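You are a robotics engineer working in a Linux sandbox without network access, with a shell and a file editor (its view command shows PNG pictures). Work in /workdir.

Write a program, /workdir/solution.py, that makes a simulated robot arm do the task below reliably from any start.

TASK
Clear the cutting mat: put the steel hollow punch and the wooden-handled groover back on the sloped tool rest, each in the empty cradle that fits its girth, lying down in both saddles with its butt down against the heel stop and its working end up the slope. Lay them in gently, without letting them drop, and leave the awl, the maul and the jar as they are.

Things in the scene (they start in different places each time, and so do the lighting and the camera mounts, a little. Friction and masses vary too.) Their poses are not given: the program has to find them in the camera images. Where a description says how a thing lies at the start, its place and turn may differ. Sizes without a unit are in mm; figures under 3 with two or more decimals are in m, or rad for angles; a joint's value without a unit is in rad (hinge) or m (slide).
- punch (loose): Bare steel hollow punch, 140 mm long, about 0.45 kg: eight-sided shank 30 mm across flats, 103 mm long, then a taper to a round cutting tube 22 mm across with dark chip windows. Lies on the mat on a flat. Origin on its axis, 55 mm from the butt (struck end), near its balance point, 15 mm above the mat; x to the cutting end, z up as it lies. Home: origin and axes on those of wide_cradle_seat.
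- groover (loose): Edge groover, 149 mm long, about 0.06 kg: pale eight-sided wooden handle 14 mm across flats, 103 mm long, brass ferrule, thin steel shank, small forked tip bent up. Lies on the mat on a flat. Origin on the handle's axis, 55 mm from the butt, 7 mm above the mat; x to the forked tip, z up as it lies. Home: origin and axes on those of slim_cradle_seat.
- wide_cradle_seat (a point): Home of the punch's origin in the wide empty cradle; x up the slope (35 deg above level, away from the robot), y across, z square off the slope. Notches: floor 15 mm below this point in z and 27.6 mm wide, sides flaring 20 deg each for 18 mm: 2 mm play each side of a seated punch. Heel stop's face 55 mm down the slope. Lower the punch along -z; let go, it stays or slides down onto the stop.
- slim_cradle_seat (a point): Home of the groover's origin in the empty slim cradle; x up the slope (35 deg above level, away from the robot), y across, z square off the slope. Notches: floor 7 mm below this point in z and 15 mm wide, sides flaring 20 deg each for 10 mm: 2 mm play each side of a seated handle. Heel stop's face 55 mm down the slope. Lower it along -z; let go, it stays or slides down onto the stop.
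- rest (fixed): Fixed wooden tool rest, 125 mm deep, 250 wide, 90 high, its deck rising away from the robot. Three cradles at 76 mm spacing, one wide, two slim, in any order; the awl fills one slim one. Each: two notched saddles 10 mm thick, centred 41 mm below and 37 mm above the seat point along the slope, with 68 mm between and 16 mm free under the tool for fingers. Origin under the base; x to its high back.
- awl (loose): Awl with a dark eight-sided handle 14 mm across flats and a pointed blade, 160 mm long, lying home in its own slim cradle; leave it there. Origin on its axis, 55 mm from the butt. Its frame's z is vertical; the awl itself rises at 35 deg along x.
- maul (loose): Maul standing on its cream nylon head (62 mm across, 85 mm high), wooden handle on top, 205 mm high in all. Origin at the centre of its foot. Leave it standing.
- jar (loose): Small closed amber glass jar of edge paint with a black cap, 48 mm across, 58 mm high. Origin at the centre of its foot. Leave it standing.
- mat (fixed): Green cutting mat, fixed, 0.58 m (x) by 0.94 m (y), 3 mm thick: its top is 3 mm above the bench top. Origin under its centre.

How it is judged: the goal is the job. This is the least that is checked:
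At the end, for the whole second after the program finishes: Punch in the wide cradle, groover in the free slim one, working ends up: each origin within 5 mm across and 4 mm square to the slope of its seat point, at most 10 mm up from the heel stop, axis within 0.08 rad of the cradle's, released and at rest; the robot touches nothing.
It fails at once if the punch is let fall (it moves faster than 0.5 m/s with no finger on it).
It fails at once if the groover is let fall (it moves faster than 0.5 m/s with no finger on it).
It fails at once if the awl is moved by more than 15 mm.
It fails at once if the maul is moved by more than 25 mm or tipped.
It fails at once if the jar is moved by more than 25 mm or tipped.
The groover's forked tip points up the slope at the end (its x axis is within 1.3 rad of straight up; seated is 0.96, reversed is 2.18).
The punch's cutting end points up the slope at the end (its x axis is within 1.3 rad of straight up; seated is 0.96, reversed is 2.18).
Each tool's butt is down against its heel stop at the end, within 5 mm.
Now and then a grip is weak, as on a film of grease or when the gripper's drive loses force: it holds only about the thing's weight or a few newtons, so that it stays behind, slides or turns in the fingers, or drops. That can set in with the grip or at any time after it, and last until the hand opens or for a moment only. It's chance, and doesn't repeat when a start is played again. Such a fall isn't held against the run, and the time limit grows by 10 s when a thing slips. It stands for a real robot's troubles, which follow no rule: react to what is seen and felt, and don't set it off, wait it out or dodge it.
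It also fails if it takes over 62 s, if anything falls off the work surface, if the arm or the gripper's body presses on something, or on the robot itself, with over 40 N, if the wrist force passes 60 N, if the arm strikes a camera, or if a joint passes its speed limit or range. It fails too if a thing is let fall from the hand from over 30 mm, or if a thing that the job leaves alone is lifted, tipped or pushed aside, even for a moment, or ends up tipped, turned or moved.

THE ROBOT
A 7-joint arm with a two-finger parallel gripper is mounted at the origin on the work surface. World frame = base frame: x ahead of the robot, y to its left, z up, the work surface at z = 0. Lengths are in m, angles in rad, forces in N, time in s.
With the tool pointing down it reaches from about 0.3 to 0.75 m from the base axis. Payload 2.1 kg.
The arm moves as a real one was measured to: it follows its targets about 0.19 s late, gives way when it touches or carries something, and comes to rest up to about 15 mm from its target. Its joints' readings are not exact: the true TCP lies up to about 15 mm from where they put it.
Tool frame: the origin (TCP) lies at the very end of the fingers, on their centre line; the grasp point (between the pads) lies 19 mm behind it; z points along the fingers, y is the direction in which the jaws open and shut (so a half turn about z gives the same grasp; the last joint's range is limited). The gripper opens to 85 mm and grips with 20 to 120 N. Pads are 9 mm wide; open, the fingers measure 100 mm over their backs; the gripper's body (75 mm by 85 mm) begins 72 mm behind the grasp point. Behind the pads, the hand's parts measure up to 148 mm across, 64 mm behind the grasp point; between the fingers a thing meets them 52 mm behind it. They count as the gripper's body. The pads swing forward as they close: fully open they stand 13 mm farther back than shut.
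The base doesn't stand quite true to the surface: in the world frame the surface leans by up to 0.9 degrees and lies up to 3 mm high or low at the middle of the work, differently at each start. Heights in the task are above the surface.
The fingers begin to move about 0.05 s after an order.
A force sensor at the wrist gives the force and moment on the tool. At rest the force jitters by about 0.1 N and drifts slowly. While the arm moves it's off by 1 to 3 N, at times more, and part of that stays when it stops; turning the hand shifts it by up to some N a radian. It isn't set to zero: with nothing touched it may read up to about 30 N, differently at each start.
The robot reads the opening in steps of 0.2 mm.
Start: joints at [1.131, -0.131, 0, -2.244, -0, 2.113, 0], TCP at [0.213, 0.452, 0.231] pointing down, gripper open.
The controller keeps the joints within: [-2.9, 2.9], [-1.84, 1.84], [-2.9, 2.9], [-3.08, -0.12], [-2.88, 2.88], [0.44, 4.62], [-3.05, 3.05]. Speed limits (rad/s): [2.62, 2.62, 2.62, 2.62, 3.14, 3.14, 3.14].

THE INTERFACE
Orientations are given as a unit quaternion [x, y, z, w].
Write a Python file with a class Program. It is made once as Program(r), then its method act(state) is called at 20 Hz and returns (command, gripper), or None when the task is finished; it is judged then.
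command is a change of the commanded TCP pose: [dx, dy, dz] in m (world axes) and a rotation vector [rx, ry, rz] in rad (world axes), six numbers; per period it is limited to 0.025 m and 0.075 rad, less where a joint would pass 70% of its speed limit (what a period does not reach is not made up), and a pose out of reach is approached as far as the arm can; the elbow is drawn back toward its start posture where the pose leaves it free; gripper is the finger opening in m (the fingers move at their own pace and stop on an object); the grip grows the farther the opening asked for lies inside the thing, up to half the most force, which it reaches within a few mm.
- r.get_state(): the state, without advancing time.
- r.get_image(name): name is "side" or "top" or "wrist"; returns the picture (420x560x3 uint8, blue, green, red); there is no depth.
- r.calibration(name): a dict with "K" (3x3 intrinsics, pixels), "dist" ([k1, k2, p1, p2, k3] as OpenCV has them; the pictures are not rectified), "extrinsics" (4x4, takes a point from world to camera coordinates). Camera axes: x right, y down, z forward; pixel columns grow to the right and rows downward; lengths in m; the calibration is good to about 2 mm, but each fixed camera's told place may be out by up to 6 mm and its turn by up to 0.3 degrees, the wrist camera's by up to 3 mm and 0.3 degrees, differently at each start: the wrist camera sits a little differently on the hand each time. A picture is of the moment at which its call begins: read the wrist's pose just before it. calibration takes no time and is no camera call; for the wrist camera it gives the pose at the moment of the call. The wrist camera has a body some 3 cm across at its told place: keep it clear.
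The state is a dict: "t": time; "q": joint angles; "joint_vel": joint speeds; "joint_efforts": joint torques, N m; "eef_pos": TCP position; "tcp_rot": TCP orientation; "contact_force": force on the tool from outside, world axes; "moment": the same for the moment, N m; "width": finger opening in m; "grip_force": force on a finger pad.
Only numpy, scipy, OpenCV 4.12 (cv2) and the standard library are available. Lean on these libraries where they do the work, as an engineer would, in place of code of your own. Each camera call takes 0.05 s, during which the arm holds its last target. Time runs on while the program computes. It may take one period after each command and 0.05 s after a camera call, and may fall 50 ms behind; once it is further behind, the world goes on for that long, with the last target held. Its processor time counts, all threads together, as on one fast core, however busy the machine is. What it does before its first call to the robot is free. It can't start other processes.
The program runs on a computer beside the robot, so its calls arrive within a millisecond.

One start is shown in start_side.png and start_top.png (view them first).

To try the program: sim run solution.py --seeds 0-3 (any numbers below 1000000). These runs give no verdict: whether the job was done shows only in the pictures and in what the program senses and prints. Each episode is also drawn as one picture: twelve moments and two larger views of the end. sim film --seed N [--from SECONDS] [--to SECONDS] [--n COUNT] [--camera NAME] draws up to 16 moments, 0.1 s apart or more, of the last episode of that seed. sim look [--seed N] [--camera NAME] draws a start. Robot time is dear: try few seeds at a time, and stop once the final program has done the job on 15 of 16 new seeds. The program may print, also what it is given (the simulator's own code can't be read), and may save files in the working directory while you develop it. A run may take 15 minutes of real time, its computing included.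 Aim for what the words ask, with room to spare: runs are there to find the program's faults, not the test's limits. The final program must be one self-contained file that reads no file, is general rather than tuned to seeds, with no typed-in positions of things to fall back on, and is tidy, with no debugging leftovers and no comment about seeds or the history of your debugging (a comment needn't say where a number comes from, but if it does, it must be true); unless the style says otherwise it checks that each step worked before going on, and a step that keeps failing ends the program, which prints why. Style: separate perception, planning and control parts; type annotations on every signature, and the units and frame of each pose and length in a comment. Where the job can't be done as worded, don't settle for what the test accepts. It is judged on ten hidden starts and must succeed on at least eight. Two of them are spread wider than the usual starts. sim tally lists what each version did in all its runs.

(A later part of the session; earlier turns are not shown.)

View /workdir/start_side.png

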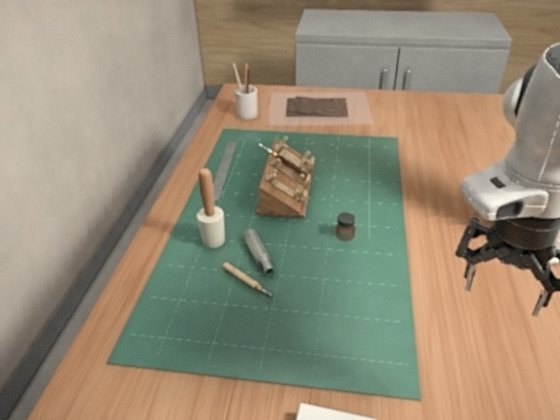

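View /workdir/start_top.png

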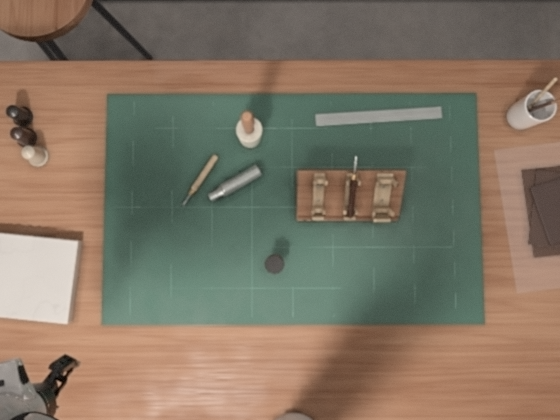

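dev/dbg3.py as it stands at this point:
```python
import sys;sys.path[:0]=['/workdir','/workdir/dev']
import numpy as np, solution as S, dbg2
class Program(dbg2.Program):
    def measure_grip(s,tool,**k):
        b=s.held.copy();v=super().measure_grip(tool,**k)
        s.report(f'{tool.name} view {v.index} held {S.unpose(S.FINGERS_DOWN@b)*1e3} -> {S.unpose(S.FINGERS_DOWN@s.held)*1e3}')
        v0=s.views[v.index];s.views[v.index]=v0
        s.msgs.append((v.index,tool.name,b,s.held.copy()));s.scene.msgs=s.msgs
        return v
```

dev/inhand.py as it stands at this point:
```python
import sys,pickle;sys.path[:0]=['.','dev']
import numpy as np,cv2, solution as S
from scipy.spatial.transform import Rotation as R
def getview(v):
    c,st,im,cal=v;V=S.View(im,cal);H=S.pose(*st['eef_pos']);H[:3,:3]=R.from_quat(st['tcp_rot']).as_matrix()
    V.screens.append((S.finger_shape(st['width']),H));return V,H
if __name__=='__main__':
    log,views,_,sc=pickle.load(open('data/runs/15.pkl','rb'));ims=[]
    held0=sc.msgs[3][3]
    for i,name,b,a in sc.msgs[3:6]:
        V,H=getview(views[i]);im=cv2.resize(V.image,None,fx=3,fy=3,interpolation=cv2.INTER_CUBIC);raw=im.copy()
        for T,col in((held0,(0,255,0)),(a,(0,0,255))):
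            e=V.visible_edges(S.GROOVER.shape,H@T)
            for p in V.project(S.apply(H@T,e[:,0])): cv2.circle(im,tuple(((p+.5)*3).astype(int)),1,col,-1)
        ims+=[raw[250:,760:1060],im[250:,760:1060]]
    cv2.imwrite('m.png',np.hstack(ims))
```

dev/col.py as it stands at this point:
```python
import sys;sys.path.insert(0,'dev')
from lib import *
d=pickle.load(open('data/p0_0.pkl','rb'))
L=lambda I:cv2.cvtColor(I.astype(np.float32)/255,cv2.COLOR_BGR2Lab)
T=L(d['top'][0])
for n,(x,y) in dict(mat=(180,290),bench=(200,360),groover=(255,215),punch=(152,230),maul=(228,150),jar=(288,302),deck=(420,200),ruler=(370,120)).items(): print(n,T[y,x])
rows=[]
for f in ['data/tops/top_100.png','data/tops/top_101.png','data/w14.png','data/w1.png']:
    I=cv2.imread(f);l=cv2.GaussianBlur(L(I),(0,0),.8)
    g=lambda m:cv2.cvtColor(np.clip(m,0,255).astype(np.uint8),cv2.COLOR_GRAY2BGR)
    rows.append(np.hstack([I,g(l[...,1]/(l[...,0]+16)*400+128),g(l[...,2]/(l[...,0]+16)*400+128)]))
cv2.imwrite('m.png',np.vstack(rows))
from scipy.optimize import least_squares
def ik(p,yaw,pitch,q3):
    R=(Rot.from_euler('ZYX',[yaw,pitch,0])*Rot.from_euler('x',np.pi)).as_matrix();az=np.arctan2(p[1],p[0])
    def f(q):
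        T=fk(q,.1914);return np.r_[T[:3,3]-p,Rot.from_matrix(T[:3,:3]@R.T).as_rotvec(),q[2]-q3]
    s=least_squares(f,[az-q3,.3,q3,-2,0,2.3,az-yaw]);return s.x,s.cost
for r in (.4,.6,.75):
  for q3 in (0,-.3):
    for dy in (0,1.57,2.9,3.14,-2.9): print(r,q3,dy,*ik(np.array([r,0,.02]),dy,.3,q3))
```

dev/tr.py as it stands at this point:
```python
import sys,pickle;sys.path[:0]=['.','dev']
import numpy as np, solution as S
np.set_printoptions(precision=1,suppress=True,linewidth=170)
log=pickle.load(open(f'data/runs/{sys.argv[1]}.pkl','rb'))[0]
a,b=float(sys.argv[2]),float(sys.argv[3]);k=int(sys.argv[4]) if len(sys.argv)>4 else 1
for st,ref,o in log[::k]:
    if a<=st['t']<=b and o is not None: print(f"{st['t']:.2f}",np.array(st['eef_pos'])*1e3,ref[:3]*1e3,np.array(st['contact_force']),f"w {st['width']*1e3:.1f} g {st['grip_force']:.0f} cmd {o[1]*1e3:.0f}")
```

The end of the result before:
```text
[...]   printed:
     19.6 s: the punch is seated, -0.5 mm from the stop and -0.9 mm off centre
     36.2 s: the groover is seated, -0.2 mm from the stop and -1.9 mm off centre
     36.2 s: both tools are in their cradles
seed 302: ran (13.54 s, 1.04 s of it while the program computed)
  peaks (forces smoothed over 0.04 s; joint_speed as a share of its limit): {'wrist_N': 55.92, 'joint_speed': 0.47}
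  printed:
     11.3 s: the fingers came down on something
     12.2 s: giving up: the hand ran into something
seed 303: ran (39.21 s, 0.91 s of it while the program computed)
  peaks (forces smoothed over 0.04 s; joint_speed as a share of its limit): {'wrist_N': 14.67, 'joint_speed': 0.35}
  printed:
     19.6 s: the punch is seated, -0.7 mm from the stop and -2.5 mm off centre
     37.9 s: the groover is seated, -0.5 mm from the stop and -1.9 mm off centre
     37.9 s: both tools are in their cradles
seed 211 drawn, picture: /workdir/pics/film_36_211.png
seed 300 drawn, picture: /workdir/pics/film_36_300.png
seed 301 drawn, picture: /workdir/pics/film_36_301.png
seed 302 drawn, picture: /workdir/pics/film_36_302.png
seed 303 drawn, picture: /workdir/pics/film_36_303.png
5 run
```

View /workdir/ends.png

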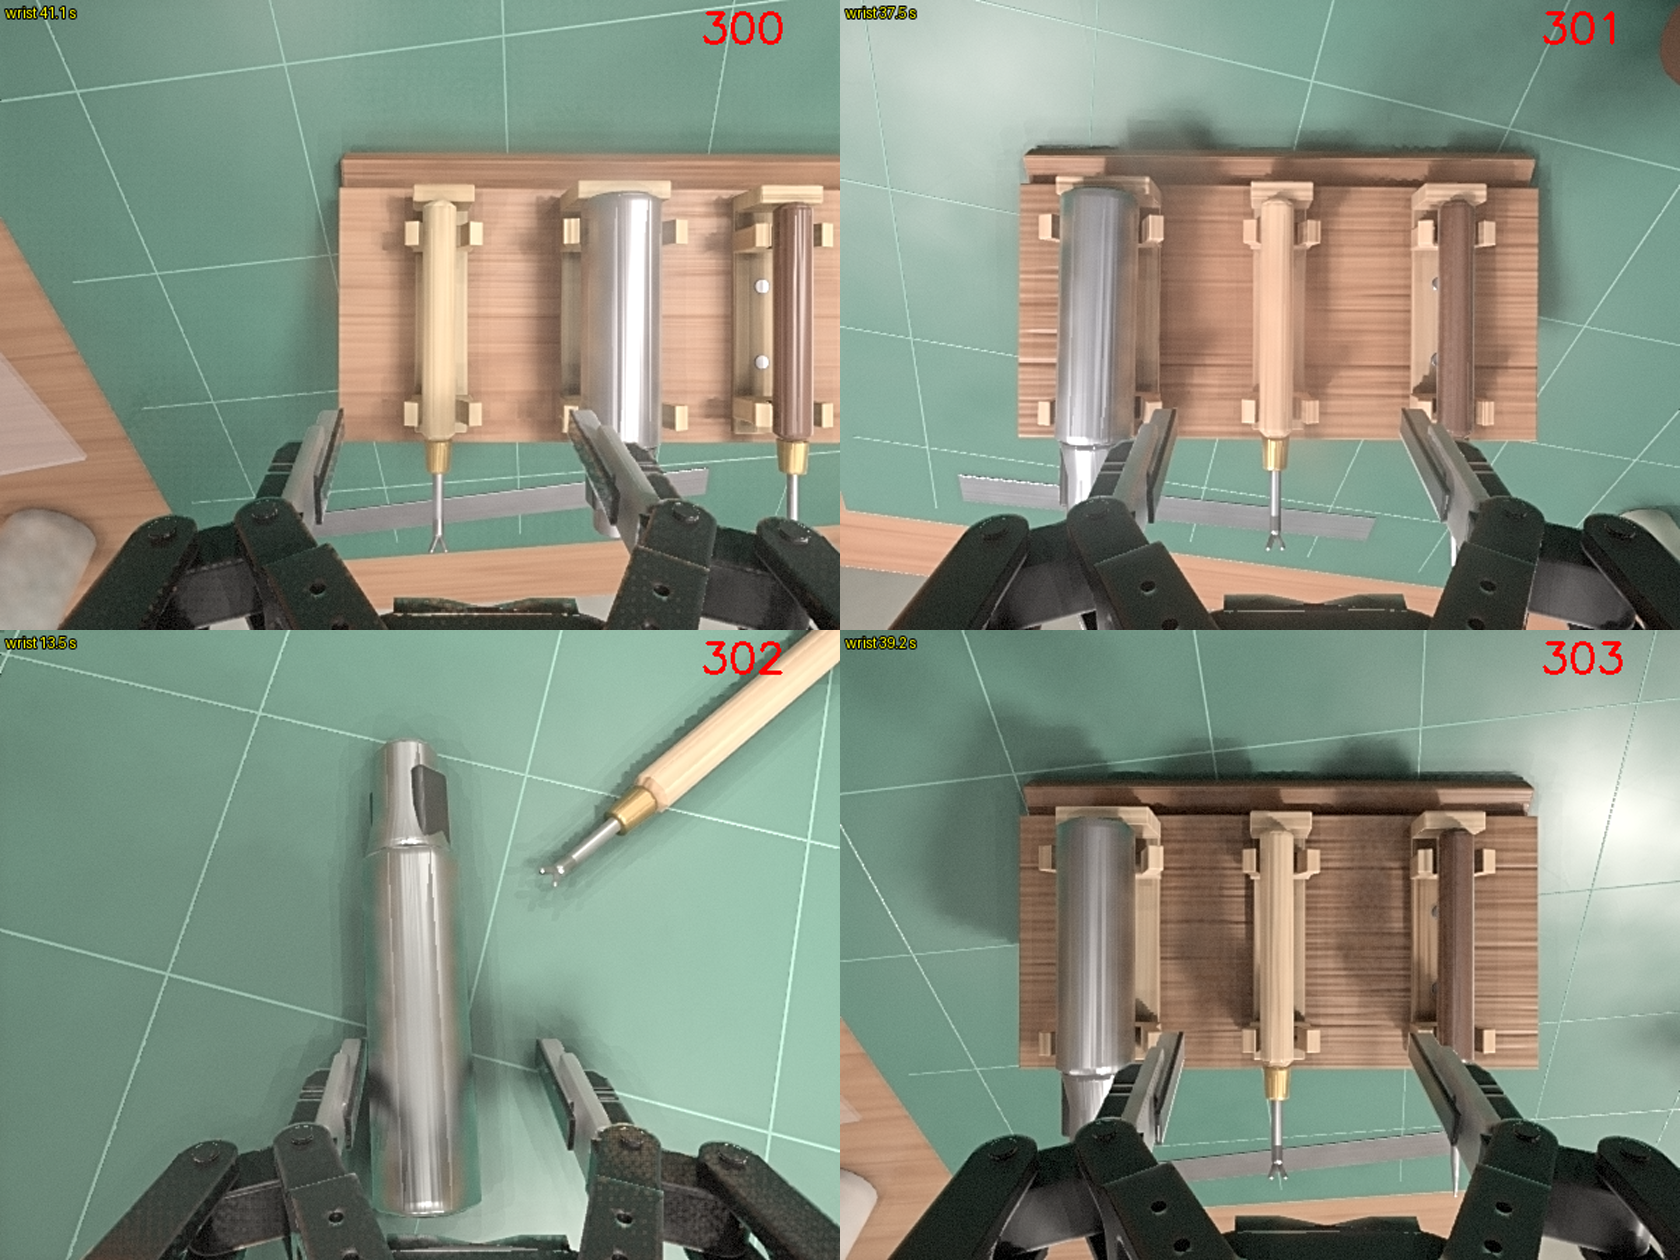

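```bash
cd /workdir && sim run dev/dbg3.py --seeds 302; cat dev/show.py; python3 dev/tr.py 16 4 13 2
```

View /workdir/pics/film_36_302.png

```text
seed 302: stopped at 21.61 s: the force at the wrist passed 60 N (21.61 s, 1.5 s of it while the program computed)
  peaks (forces smoothed over 0.04 s; joint_speed as a share of its limit): {'wrist_N': 60.28, 'joint_speed': 0.64}
  printed:
     11.2 s: the views of the punch disagree
     16.6 s: the hand ran into something
     19.1 s: the hand ran into something
seed 302 drawn, picture: /workdir/pics/film_37_302.png
1 run
import sys;sys.path[:0]=['dev','.']
from lib import *;from plot import *
import solution as S
n=sys.argv[1];log,views,fits,scene=pickle.load(open(f'data/runs/{n}.pkl','rb'))
ims=[];sel=list(map(int,sys.argv[2:]));k=2 if sel else 1
for i,(c,st,I,cal) in enumerate(views):
    if c!='wrist' or (sel and i not in sel): continue
    v=S.View(I,cal);J=cv2.resize(I,None,fx=k,fy=k,interpolation=cv2.INTER_CUBIC);best={}
    for f in fits:
        if f[0]==i:
            key=(len(f[1].part_starts)<4 and not f[1].sharp.all(),0 if f[1].sharp.all() else len(f[1].samples))
            if key not in best or f[3].score>best[key][3].score or len(best[key][1].part_starts)<len(f[1].part_starts): best[key]=f
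    txt=f'{i} t={st["t"]:.1f}'
    for key,f in best.items():
        v.screens=f[4];p,_=v.draw_edges(v.visible_edges(f[1],f[3].placed),f[3].placed);txt+=' %.2f'%f[3].score
        for x,y in (p+.5)*k-.5: cv2.circle(J,(round(x),round(y)),k-1,(0,0,255) if key[0] else (255,0,0),-1)
    cv2.putText(J,txt,(5,15),0,.5,(0,255,255));ims.append(J)
w=2 if sel else 3
while len(ims)%w: ims.append(ims[0]*0)
if ims: cv2.imwrite('m.png',np.vstack([np.hstack(ims[i:i+w]) for i in range(0,len(ims),w)]))
t=np.array([l[0]['t'] for l in log]);m=np.array([l[0]['eef_pos'] for l in log]);c=np.array([l[1] for l in log]);F=np.array([l[0]['contact_force'] for l in log])
cd=np.array([np.interp(t-.24,t,c[:,i]) for i in range(3)]).T
cv2.imwrite('p.png',np.vstack([plot(t,c[:,:3],'ref',1800),plot(t,(m-cd)*1e3,'err',1800,lim=(-8,8)),plot(t,F-F[0],'F',1800),plot(t,[l[0]['q'] for l in log],'q',1800),plot(t,[(l[0]['width']*1e3,l[0]['grip_force']) for l in log],'w',1800)]))
Traceback (most recent call last):
  File "/workdir/dev/tr.py", line 4, in <module>
    log=pickle.load(open(f'data/runs/{sys.argv[1]}.pkl','rb'))[0]
                    ~~~~^^^^^^^^^^^^^^^^^^^^^^^^^^^^^^^^^^^^^
FileNotFoundError: [Errno 2] No such file or directory: 'data/runs/16.pkl'
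```

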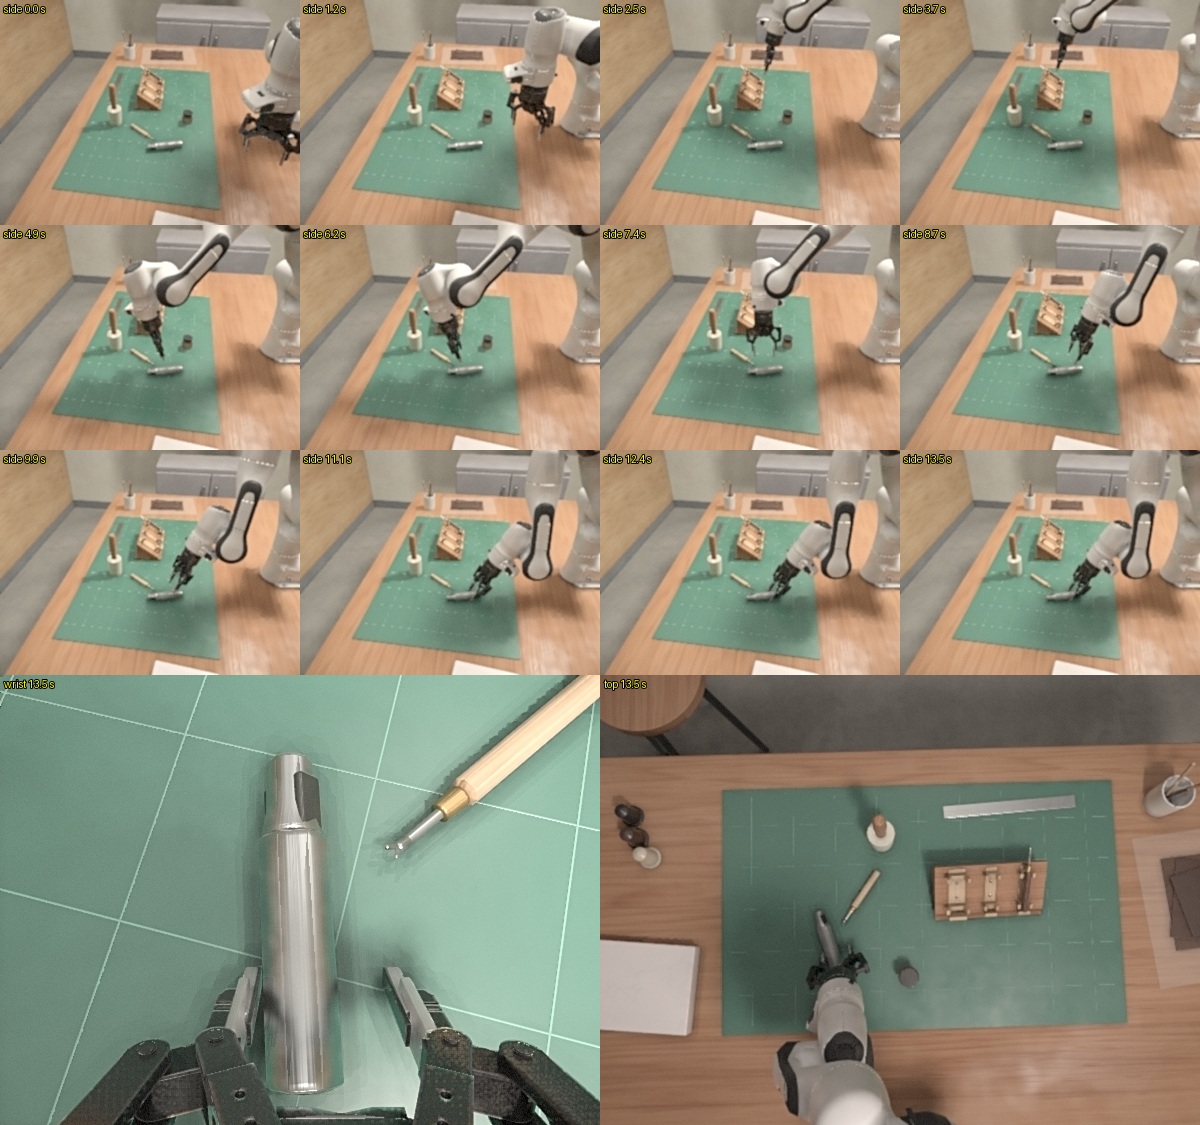

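```bash
cd /workdir && cat > dev/dbg4.py <<'EOF'
import sys;sys.path[:0]=['/workdir','/workdir/dev']
import numpy as np, solution as S, dbg2
class Program(dbg2.Program):
    def travel(s,goal,load=None):
        s.report(f'travel {s.arm.reference} -> {goal} q {np.array(s.arm.state["q"])}')
        yield from super().travel(goal,load)
    def act(s,st):
        if st['t']>11.2 or (st['t']>7 and st['eef_pos'][2]<0.055): s.dump();return None
        return super().act(st)
EOF
sim run dev/dbg4.py --seeds 302; python3 dev/show.py 16; python3 - <<'EOF'
import sys,pickle;sys.path[:0]=['.','dev']
import numpy as np, solution as S
from scipy.spatial.transform import Rotation as R
np.set_printoptions(precision=3,suppress=True,linewidth=200)
log=pickle.load(open('data/runs/16.pkl','rb'))[0]
for st,ref,o in log[::3]:
    if st['t']>5.5:
        H=S.pose(*st['eef_pos']);H[:3,:3]=R.from_quat(st['tcp_rot']).as_matrix()
        print(f"{st['t']:.2f}",S.waypoint_of(H,ref[3]),ref,np.array(st['q']))
EOF
```

View /workdir/m.png

```text
seed 302: ran (11.07 s, 1.02 s of it while the program computed)
  peaks (forces smoothed over 0.04 s; joint_speed as a share of its limit): {'wrist_N': 2.32, 'joint_speed': 0.47}
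  printed:
      0.0 s: travel [0.2128 0.4522 0.2304 1.131  0.0019 0.    ] -> [ 0.5693 -0.1578  0.1689  0.0353 -0.2609 -0.    ] q [ 1.131  -0.1293 -0.     -2.2438 -0.      2.1125 -0.    ]
      3.2 s: travel [ 0.5693 -0.1578  0.1689  0.0353 -0.2609 -0.    ] -> [ 0.5069  0.2107  0.096   0.2618  0.2967 -0.    ] q [ 0.1963  0.0545 -0.4919 -2.2883  0.1958  2.5712 -0.4757]
      5.3 s: travel [ 0.5069  0.2107  0.096   0.2618  0.2967 -0.    ] -> [ 0.4672  0.197   0.0747 -2.7142  0.4189  0.    ] q [ 0.4     0.4058 -0.0313 -1.8618  0.0577  1.9892  0.0704]
    saved 16
seed 302 drawn, picture: /workdir/pics/film_38_302.png
1 run
5.78 [0.508 0.21  0.095 0.265 0.291 0.007] [0.506 0.211 0.096 0.219 0.298 0.   ] [ 0.4    0.414 -0.029 -1.854  0.054  1.978  0.079]
5.93 [0.508 0.21  0.096 0.245 0.291 0.002] [0.504 0.21  0.095 0.067 0.305 0.   ] [ 0.4    0.414 -0.029 -1.851  0.054  1.976  0.099]
6.08 [ 0.508  0.209  0.096  0.156  0.294 -0.016] [ 0.502  0.209  0.093 -0.128  0.313  0.   ] [ 0.397  0.414 -0.031 -1.851  0.062  1.973  0.176]
6.23 [ 0.508  0.209  0.096 -0.004  0.302 -0.02 ] [ 0.499  0.208  0.092 -0.323  0.321  0.   ] [ 0.387  0.414 -0.041 -1.853  0.109  1.973  0.291]
6.38 [ 0.507  0.206  0.093 -0.191  0.322 -0.024] [ 0.496  0.207  0.09  -0.518  0.329  0.   ] [ 0.372  0.414 -0.054 -1.863  0.169  1.977  0.415]
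6.53 [ 0.507  0.205  0.089 -0.383  0.334 -0.027] [ 0.494  0.206  0.089 -0.712  0.337  0.   ] [ 0.356  0.408 -0.064 -1.893  0.233  2.008  0.542]
6.68 [ 0.506  0.205  0.085 -0.577  0.341 -0.029] [ 0.491  0.205  0.088 -0.907  0.345  0.   ] [ 0.343  0.388 -0.072 -1.942  0.297  2.056  0.67 ]
6.83 [ 0.504  0.205  0.083 -0.771  0.347 -0.029] [ 0.489  0.204  0.086 -1.102  0.353  0.   ] [ 0.333  0.356 -0.076 -2.004  0.361  2.118  0.798]
6.98 [ 0.502  0.205  0.082 -0.965  0.353 -0.028] [ 0.486  0.204  0.085 -1.297  0.361  0.   ] [ 0.326  0.317 -0.078 -2.077  0.427  2.192  0.923]
7.13 [ 0.5    0.204  0.081 -1.16   0.359 -0.027] [ 0.484  0.203  0.083 -1.492  0.369  0.   ] [ 0.323  0.276 -0.078 -2.156  0.496  2.277  1.047]
7.28 [ 0.498  0.202  0.079 -1.356  0.365 -0.027] [ 0.481  0.202  0.082 -1.687  0.377  0.   ] [ 0.323  0.234 -0.076 -2.237  0.567  2.37   1.169]
7.43 [ 0.495  0.2    0.078 -1.553  0.372 -0.026] [ 0.478  0.201  0.081 -1.881  0.385  0.   ] [ 0.323  0.193 -0.064 -2.318  0.641  2.472  1.292]
7.58 [ 0.492  0.2    0.076 -1.749  0.379 -0.025] [ 0.476  0.2    0.079 -2.076  0.393  0.   ] [ 0.331  0.155 -0.046 -2.394  0.718  2.582  1.42 ]
7.73 [ 0.488  0.2    0.075 -1.944  0.385 -0.024] [ 0.473  0.199  0.078 -2.271  0.401  0.   ] [ 0.349  0.122 -0.025 -2.464  0.797  2.7    1.555]
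7.88 [ 0.484  0.2    0.074 -2.138  0.39  -0.022] [ 0.471  0.198  0.077 -2.46   0.408  0.   ] [ 0.375  0.099  0.001 -2.524  0.871  2.822  1.703]
8.03 [ 0.48   0.199  0.073 -2.329  0.395 -0.018] [ 0.469  0.198  0.075 -2.604  0.414  0.   ] [ 0.408  0.085  0.026 -2.573  0.922  2.943  1.876]
8.18 [ 0.476  0.199  0.072 -2.5    0.4   -0.017] [ 0.468  0.197  0.075 -2.689  0.418  0.   ] [ 0.444  0.081  0.042 -2.611  0.926  3.048  2.073]
8.33 [ 0.473  0.199  0.071 -2.621  0.405 -0.017] [ 0.467  0.197  0.075 -2.714  0.419  0.   ] [ 0.477  0.081  0.042 -2.643  0.857  3.122  2.281]
8.48 [ 0.471  0.2    0.07  -2.684  0.406 -0.017] [ 0.467  0.197  0.075 -2.714  0.419  0.   ] [ 0.5    0.081  0.026 -2.666  0.76   3.158  2.444]
8.63 [ 0.471  0.199  0.07  -2.707  0.407 -0.018] [ 0.467  0.197  0.075 -2.714  0.419  0.   ] [ 0.502  0.08   0.02  -2.675  0.719  3.169  2.503]
8.78 [ 0.472  0.197  0.072 -2.711  0.411 -0.012] [ 0.467  0.197  0.075 -2.714  0.419  0.   ] [ 0.506  0.074  0.008 -2.685  0.661  3.177  2.557]
9.17 [ 0.467  0.198  0.073 -2.717  0.414 -0.011] [ 0.468  0.198  0.071 -2.723  0.425  0.   ] [ 0.512  0.06   0.004 -2.706  0.614  3.187  2.612]
9.32 [ 0.468  0.198  0.075 -2.721  0.421 -0.008] [ 0.469  0.198  0.065 -2.737  0.436 -0.   ] [ 0.505  0.059  0.013 -2.708  0.617  3.197  2.614]
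9.47 [ 0.466  0.2    0.074 -2.739  0.433 -0.013] [ 0.471  0.2    0.056 -2.756  0.45  -0.   ] [ 0.428  0.066  0.116 -2.709  0.692  3.224  2.576]
9.62 [ 0.466  0.2    0.067 -2.743  0.447 -0.001] [ 0.473  0.201  0.045 -2.783  0.47  -0.   ] [ 0.276  0.098  0.288 -2.709  0.744  3.282  2.539]
```

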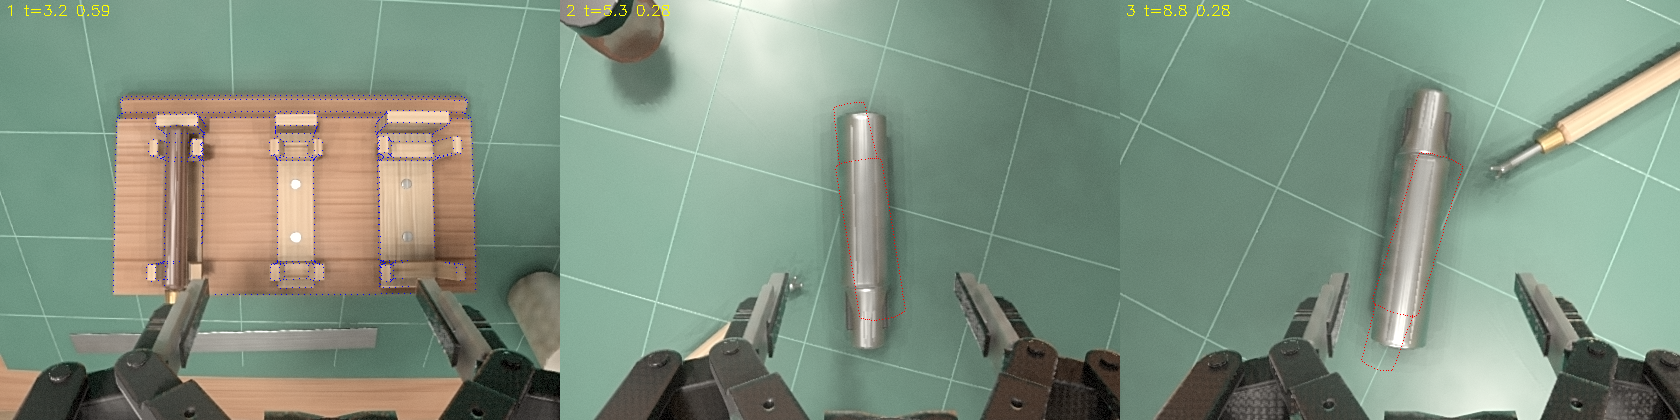

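```bash
cd /workdir && cat > dev/like.py <<'EOF'
import sys,pickle;sys.path[:0]=['.','dev']
import numpy as np,cv2, solution as S
from inhand import getview
log,views,fits,sc=pickle.load(open('data/runs/16.pkl','rb'));rows=[]
for i in (2,3):
    V,H=getview(views[i]);y=V.colour[...,2]
    g=lambda a:cv2.cvtColor((np.clip(a,0,1)*255).astype(np.uint8),cv2.COLOR_GRAY2BGR)
    rows.append(np.hstack([g(V.foreground),g(y*4+.2),g(V.foreground*np.clip(np.minimum(y+.2,.07-y)/.04+.5,0,1))]))
    print(np.round(y[220,270:335:4],2))
cv2.imwrite('a.png',np.vstack(rows))
EOF
python3 dev/like.py
```

View /workdir/a.png

View /workdir/pics/film_37_302.png

```text
[0.07 0.07 0.07 0.1  0.12 0.1  0.06 0.05 0.04 0.04 0.05 0.08 0.09 0.08
 0.07 0.07 0.07]
[0.08 0.08 0.08 0.08 0.07 0.05 0.04 0.04 0.05 0.06 0.08 0.11 0.1  0.08
 0.06 0.07 0.07]
```

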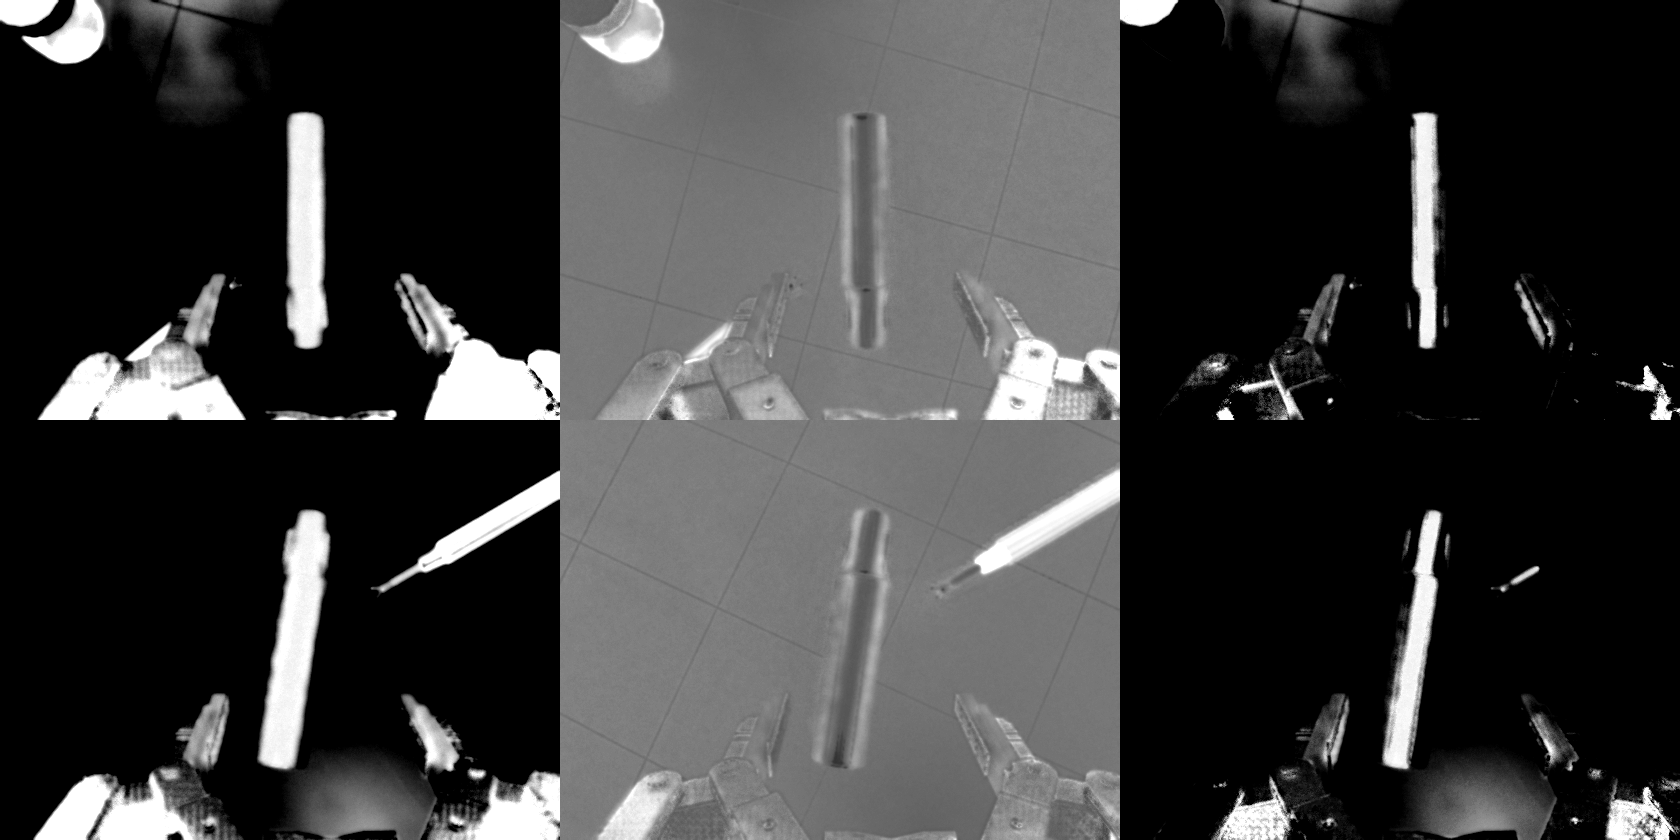

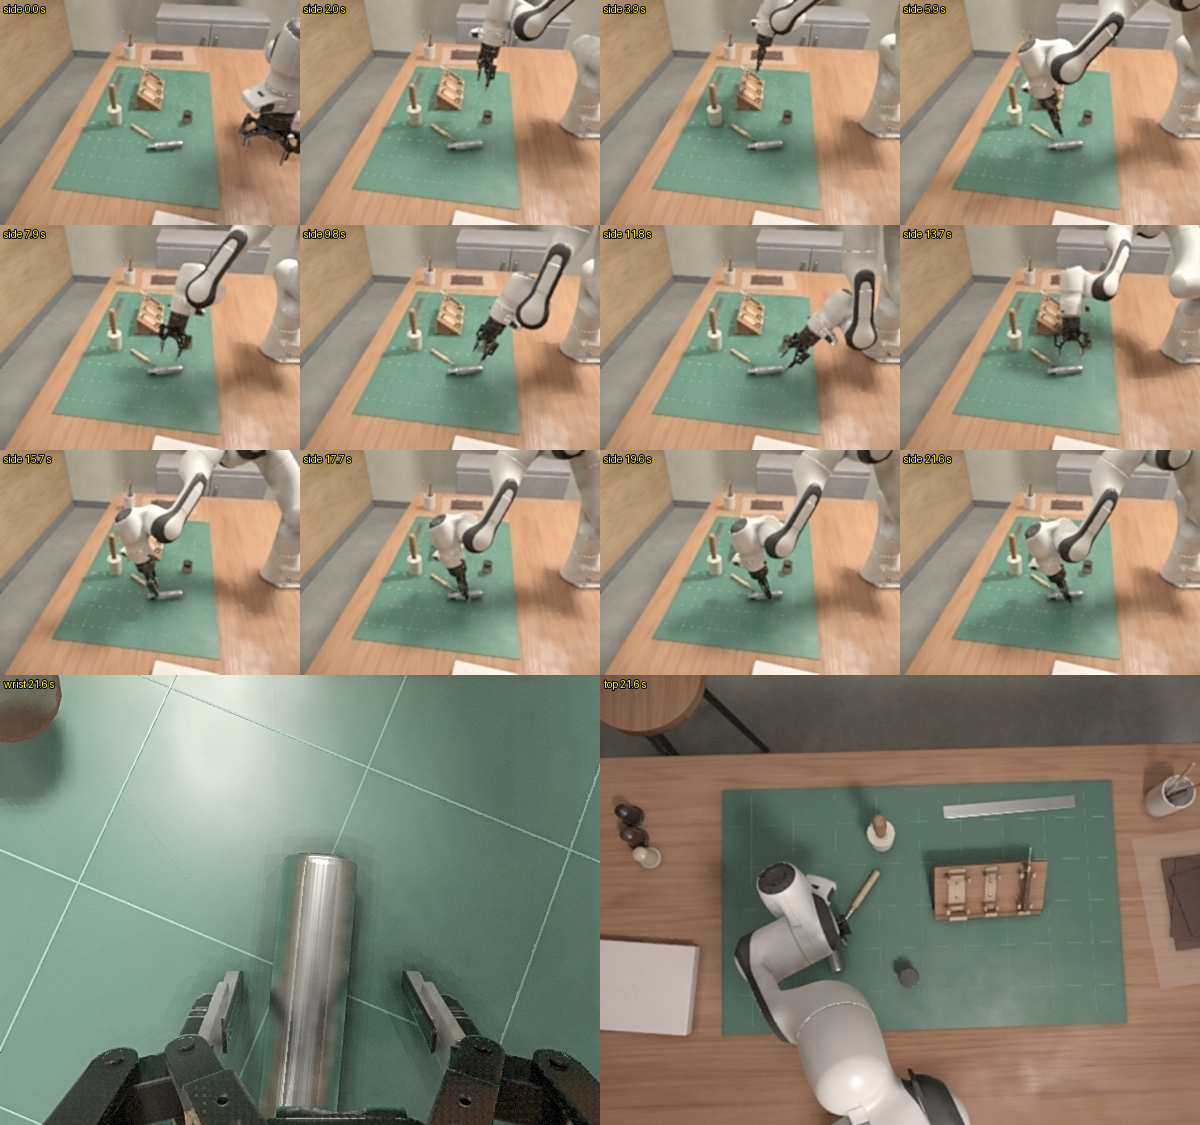

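```bash
cd /workdir && cat dev/toptest.py; cat > dev/col.py <<'EOF'
import sys,pickle;sys.path[:0]=['dev','.']
from toptest import *
from inhand import getview
def ys(v,T,tool):
    g=S.plane_grid(np.linspace(-.045,.04,20),np.linspace(-.8,.8,9)*tool.radius)
    return np.percentile(v.sample(v.colour,v.project(S.apply(T,g)))[...,2],(10,50,90))
rows=[]
for f in sorted(glob.glob('data/tops/*.png')):
    v=load(f);m=np.median(v.colour[...,2][v.colour[...,1]<-.1]);sc=S.read_scene(v)
    maul=v.sample(v.colour,v.project(sc.maul+np.array([[(.022*np.cos(a),.022*np.sin(a),.085) for a in range(6)]])))[0,:,2]
    rows.append([m,*ys(v,S.find_on_mat(v,S.PUNCH),S.PUNCH),*ys(v,S.find_on_mat(v,S.GROOVER),S.GROOVER),np.median(maul)])
r=np.array(rows);np.set_printoptions(precision=3,suppress=True,linewidth=150);print(r[r[:,0].argsort()][::4]);print(r.min(0),r.max(0));d=r-r[:,:1];print(d.min(0),d.max(0));print(np.polyfit(r[:,0],r,1))
for n in range(17):
    log,views,fits,sc=pickle.load(open(f'data/runs/{n}.pkl','rb'))
    for i,shape,guess,m,_ in fits:
        if views[i][0]=='wrist' and len(shape.part_starts) in(2,3) and views[i][1]['grip_force']<5 and m.placed[2,3]<.05 and abs(m.placed[2,2])>.9 and len(shape.samples)<2000 and not shape.sharp.any():
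            v,_=getview(views[i]);tool=S.PUNCH if len(shape.part_starts)==2 else S.GROOVER
            print(n,i,tool.name,'score %.2f z %.0f mat %.3f'%(m.score,(m.placed[2,3]-tool.radius-.003)*1e3,np.median(v.colour[...,2][v.colour[...,1]<-.1])),ys(v,m.placed,tool))
EOF
python3 dev/col.py
```

```text
import sys,glob,time;sys.path[:0]=['dev','.']
from lib import *
import solution as S
d=pickle.load(open('data/p0_0.pkl','rb'));c0=d['top'][1]
def corners(I):
    m,_=S.mat_and_rest(S.View(I,c0));P=np.argwhere(m)[:,::-1].astype(float)
    return np.array([P[(P@v).argmax()] for v in ([-1,-1],[-1,1],[1,1],[1,-1])])
X=back(c0,corners(d['top'][0]),.003)
def load(f):
    I=cv2.imread(f);_,r,t=cv2.solvePnP(X,corners(I),c0['K'],np.array(c0['dist']),cv2.Rodrigues(c0['extrinsics'][:3,:3].copy())[0],c0['extrinsics'][:3,3].copy().reshape(3,1),True)
    E=np.eye(4);E[:3,:3]=cv2.Rodrigues(r)[0];E[:3,3]=t.ravel();return S.View(I,dict(c0,extrinsics=E))
if __name__=='__main__':
  out=[];rows=[]
  for f in sorted(glob.glob('data/tops/*.png')):
    v=load(f);t=time.process_time()
    try:
        sc=S.read_scene(v);T={k:S.find_on_mat(v,k) for k in (S.PUNCH,S.GROOVER)}
    except S.Setback as e: print(f,e);continue
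    t=time.process_time()-t
    dm=[np.linalg.norm(T[k][:2,3]-sc.maul[:2]) for k in T]
    print(f[-7:-4],round(t,2),S.unpose(sc.deck)[[0,1,3]],sc.maul[:2],sc.jar[:2],*[S.unpose(T[k])[[0,1,3]] for k in T],np.round(dm,3))
    cr=[]
    for k in T:
        g=np.stack(np.meshgrid(np.arange(-.08,.11,.001),np.arange(-.035,.035,.001),0.),-1)[:,:,0]
        cr.append(cv2.remap(v.image,v.project(S.apply(T[k],g)).astype(np.float32),None,cv2.INTER_CUBIC))
    cr=np.vstack(cr);cv2.putText(cr,f[-7:-4],(0,12),0,.4,(255,255,255));out.append(cr)
  while len(out)%8: out.append(out[0]*0)
  cv2.imwrite('m.png',np.vstack([np.hstack(out[i:i+8]) for i in range(0,len(out),8)]))
[[ 0.041 -0.003  0.002  0.02   0.168  0.181  0.191  0.072]
 [ 0.049  0.001  0.007  0.023  0.153  0.167  0.176  0.083]
 [ 0.054 -0.002  0.003  0.022  0.164  0.183  0.194  0.078]
 [ 0.055  0.019  0.025  0.041  0.161  0.171  0.182  0.089]
 [ 0.055  0.028  0.034  0.046  0.161  0.169  0.176  0.088]
 [ 0.056  0.004  0.008  0.02   0.149  0.16   0.165  0.086]
 [ 0.058  0.015  0.02   0.036  0.159  0.168  0.179  0.09 ]
 [ 0.058  0.018  0.023  0.035  0.165  0.17   0.173  0.087]
 [ 0.059  0.017  0.025  0.045  0.16   0.167  0.174  0.09 ]
 [ 0.061  0.018  0.025  0.043  0.139  0.151  0.155  0.09 ]
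 [ 0.063  0.014  0.018  0.03   0.168  0.181  0.191  0.096]
 [ 0.065  0.007  0.017  0.036  0.17   0.187  0.196  0.096]
 [ 0.066  0.038  0.048  0.059  0.176  0.182  0.19   0.097]
 [ 0.069  0.014  0.02   0.034  0.162  0.179  0.189  0.092]
 [ 0.071  0.009  0.028  0.044  0.175  0.181  0.184  0.104]]
[ 0.041 -0.008 -0.003  0.012  0.139  0.151  0.155  0.072] [0.08  0.058 0.07  0.084 0.186 0.201 0.211 0.112]
[ 0.    -0.062 -0.052 -0.039  0.079  0.091  0.094  0.022] [ 0.    -0.022 -0.01   0.004  0.128  0.14   0.15   0.035]
[[ 1.     1.107  1.284  1.316  0.55   0.592  0.643  0.902]
 [-0.    -0.05  -0.054 -0.041  0.13   0.138  0.143  0.037]]
Traceback (most recent call last):
  File "/workdir/dev/col.py", line 16, in <module>
    if views[i][0]=='wrist' and len(shape.part_starts) in(2,3) and views[i][1]['grip_force']<5 and m.placed[2,3]<.05 and abs(m.placed[2,2])>.9 and len(shape.samples)<2000 and not shape.sharp.any():
                                                                                                                                                                                   ^^^^^^^^^^^
AttributeError: 'Shape' object has no attribute 'sharp'
```

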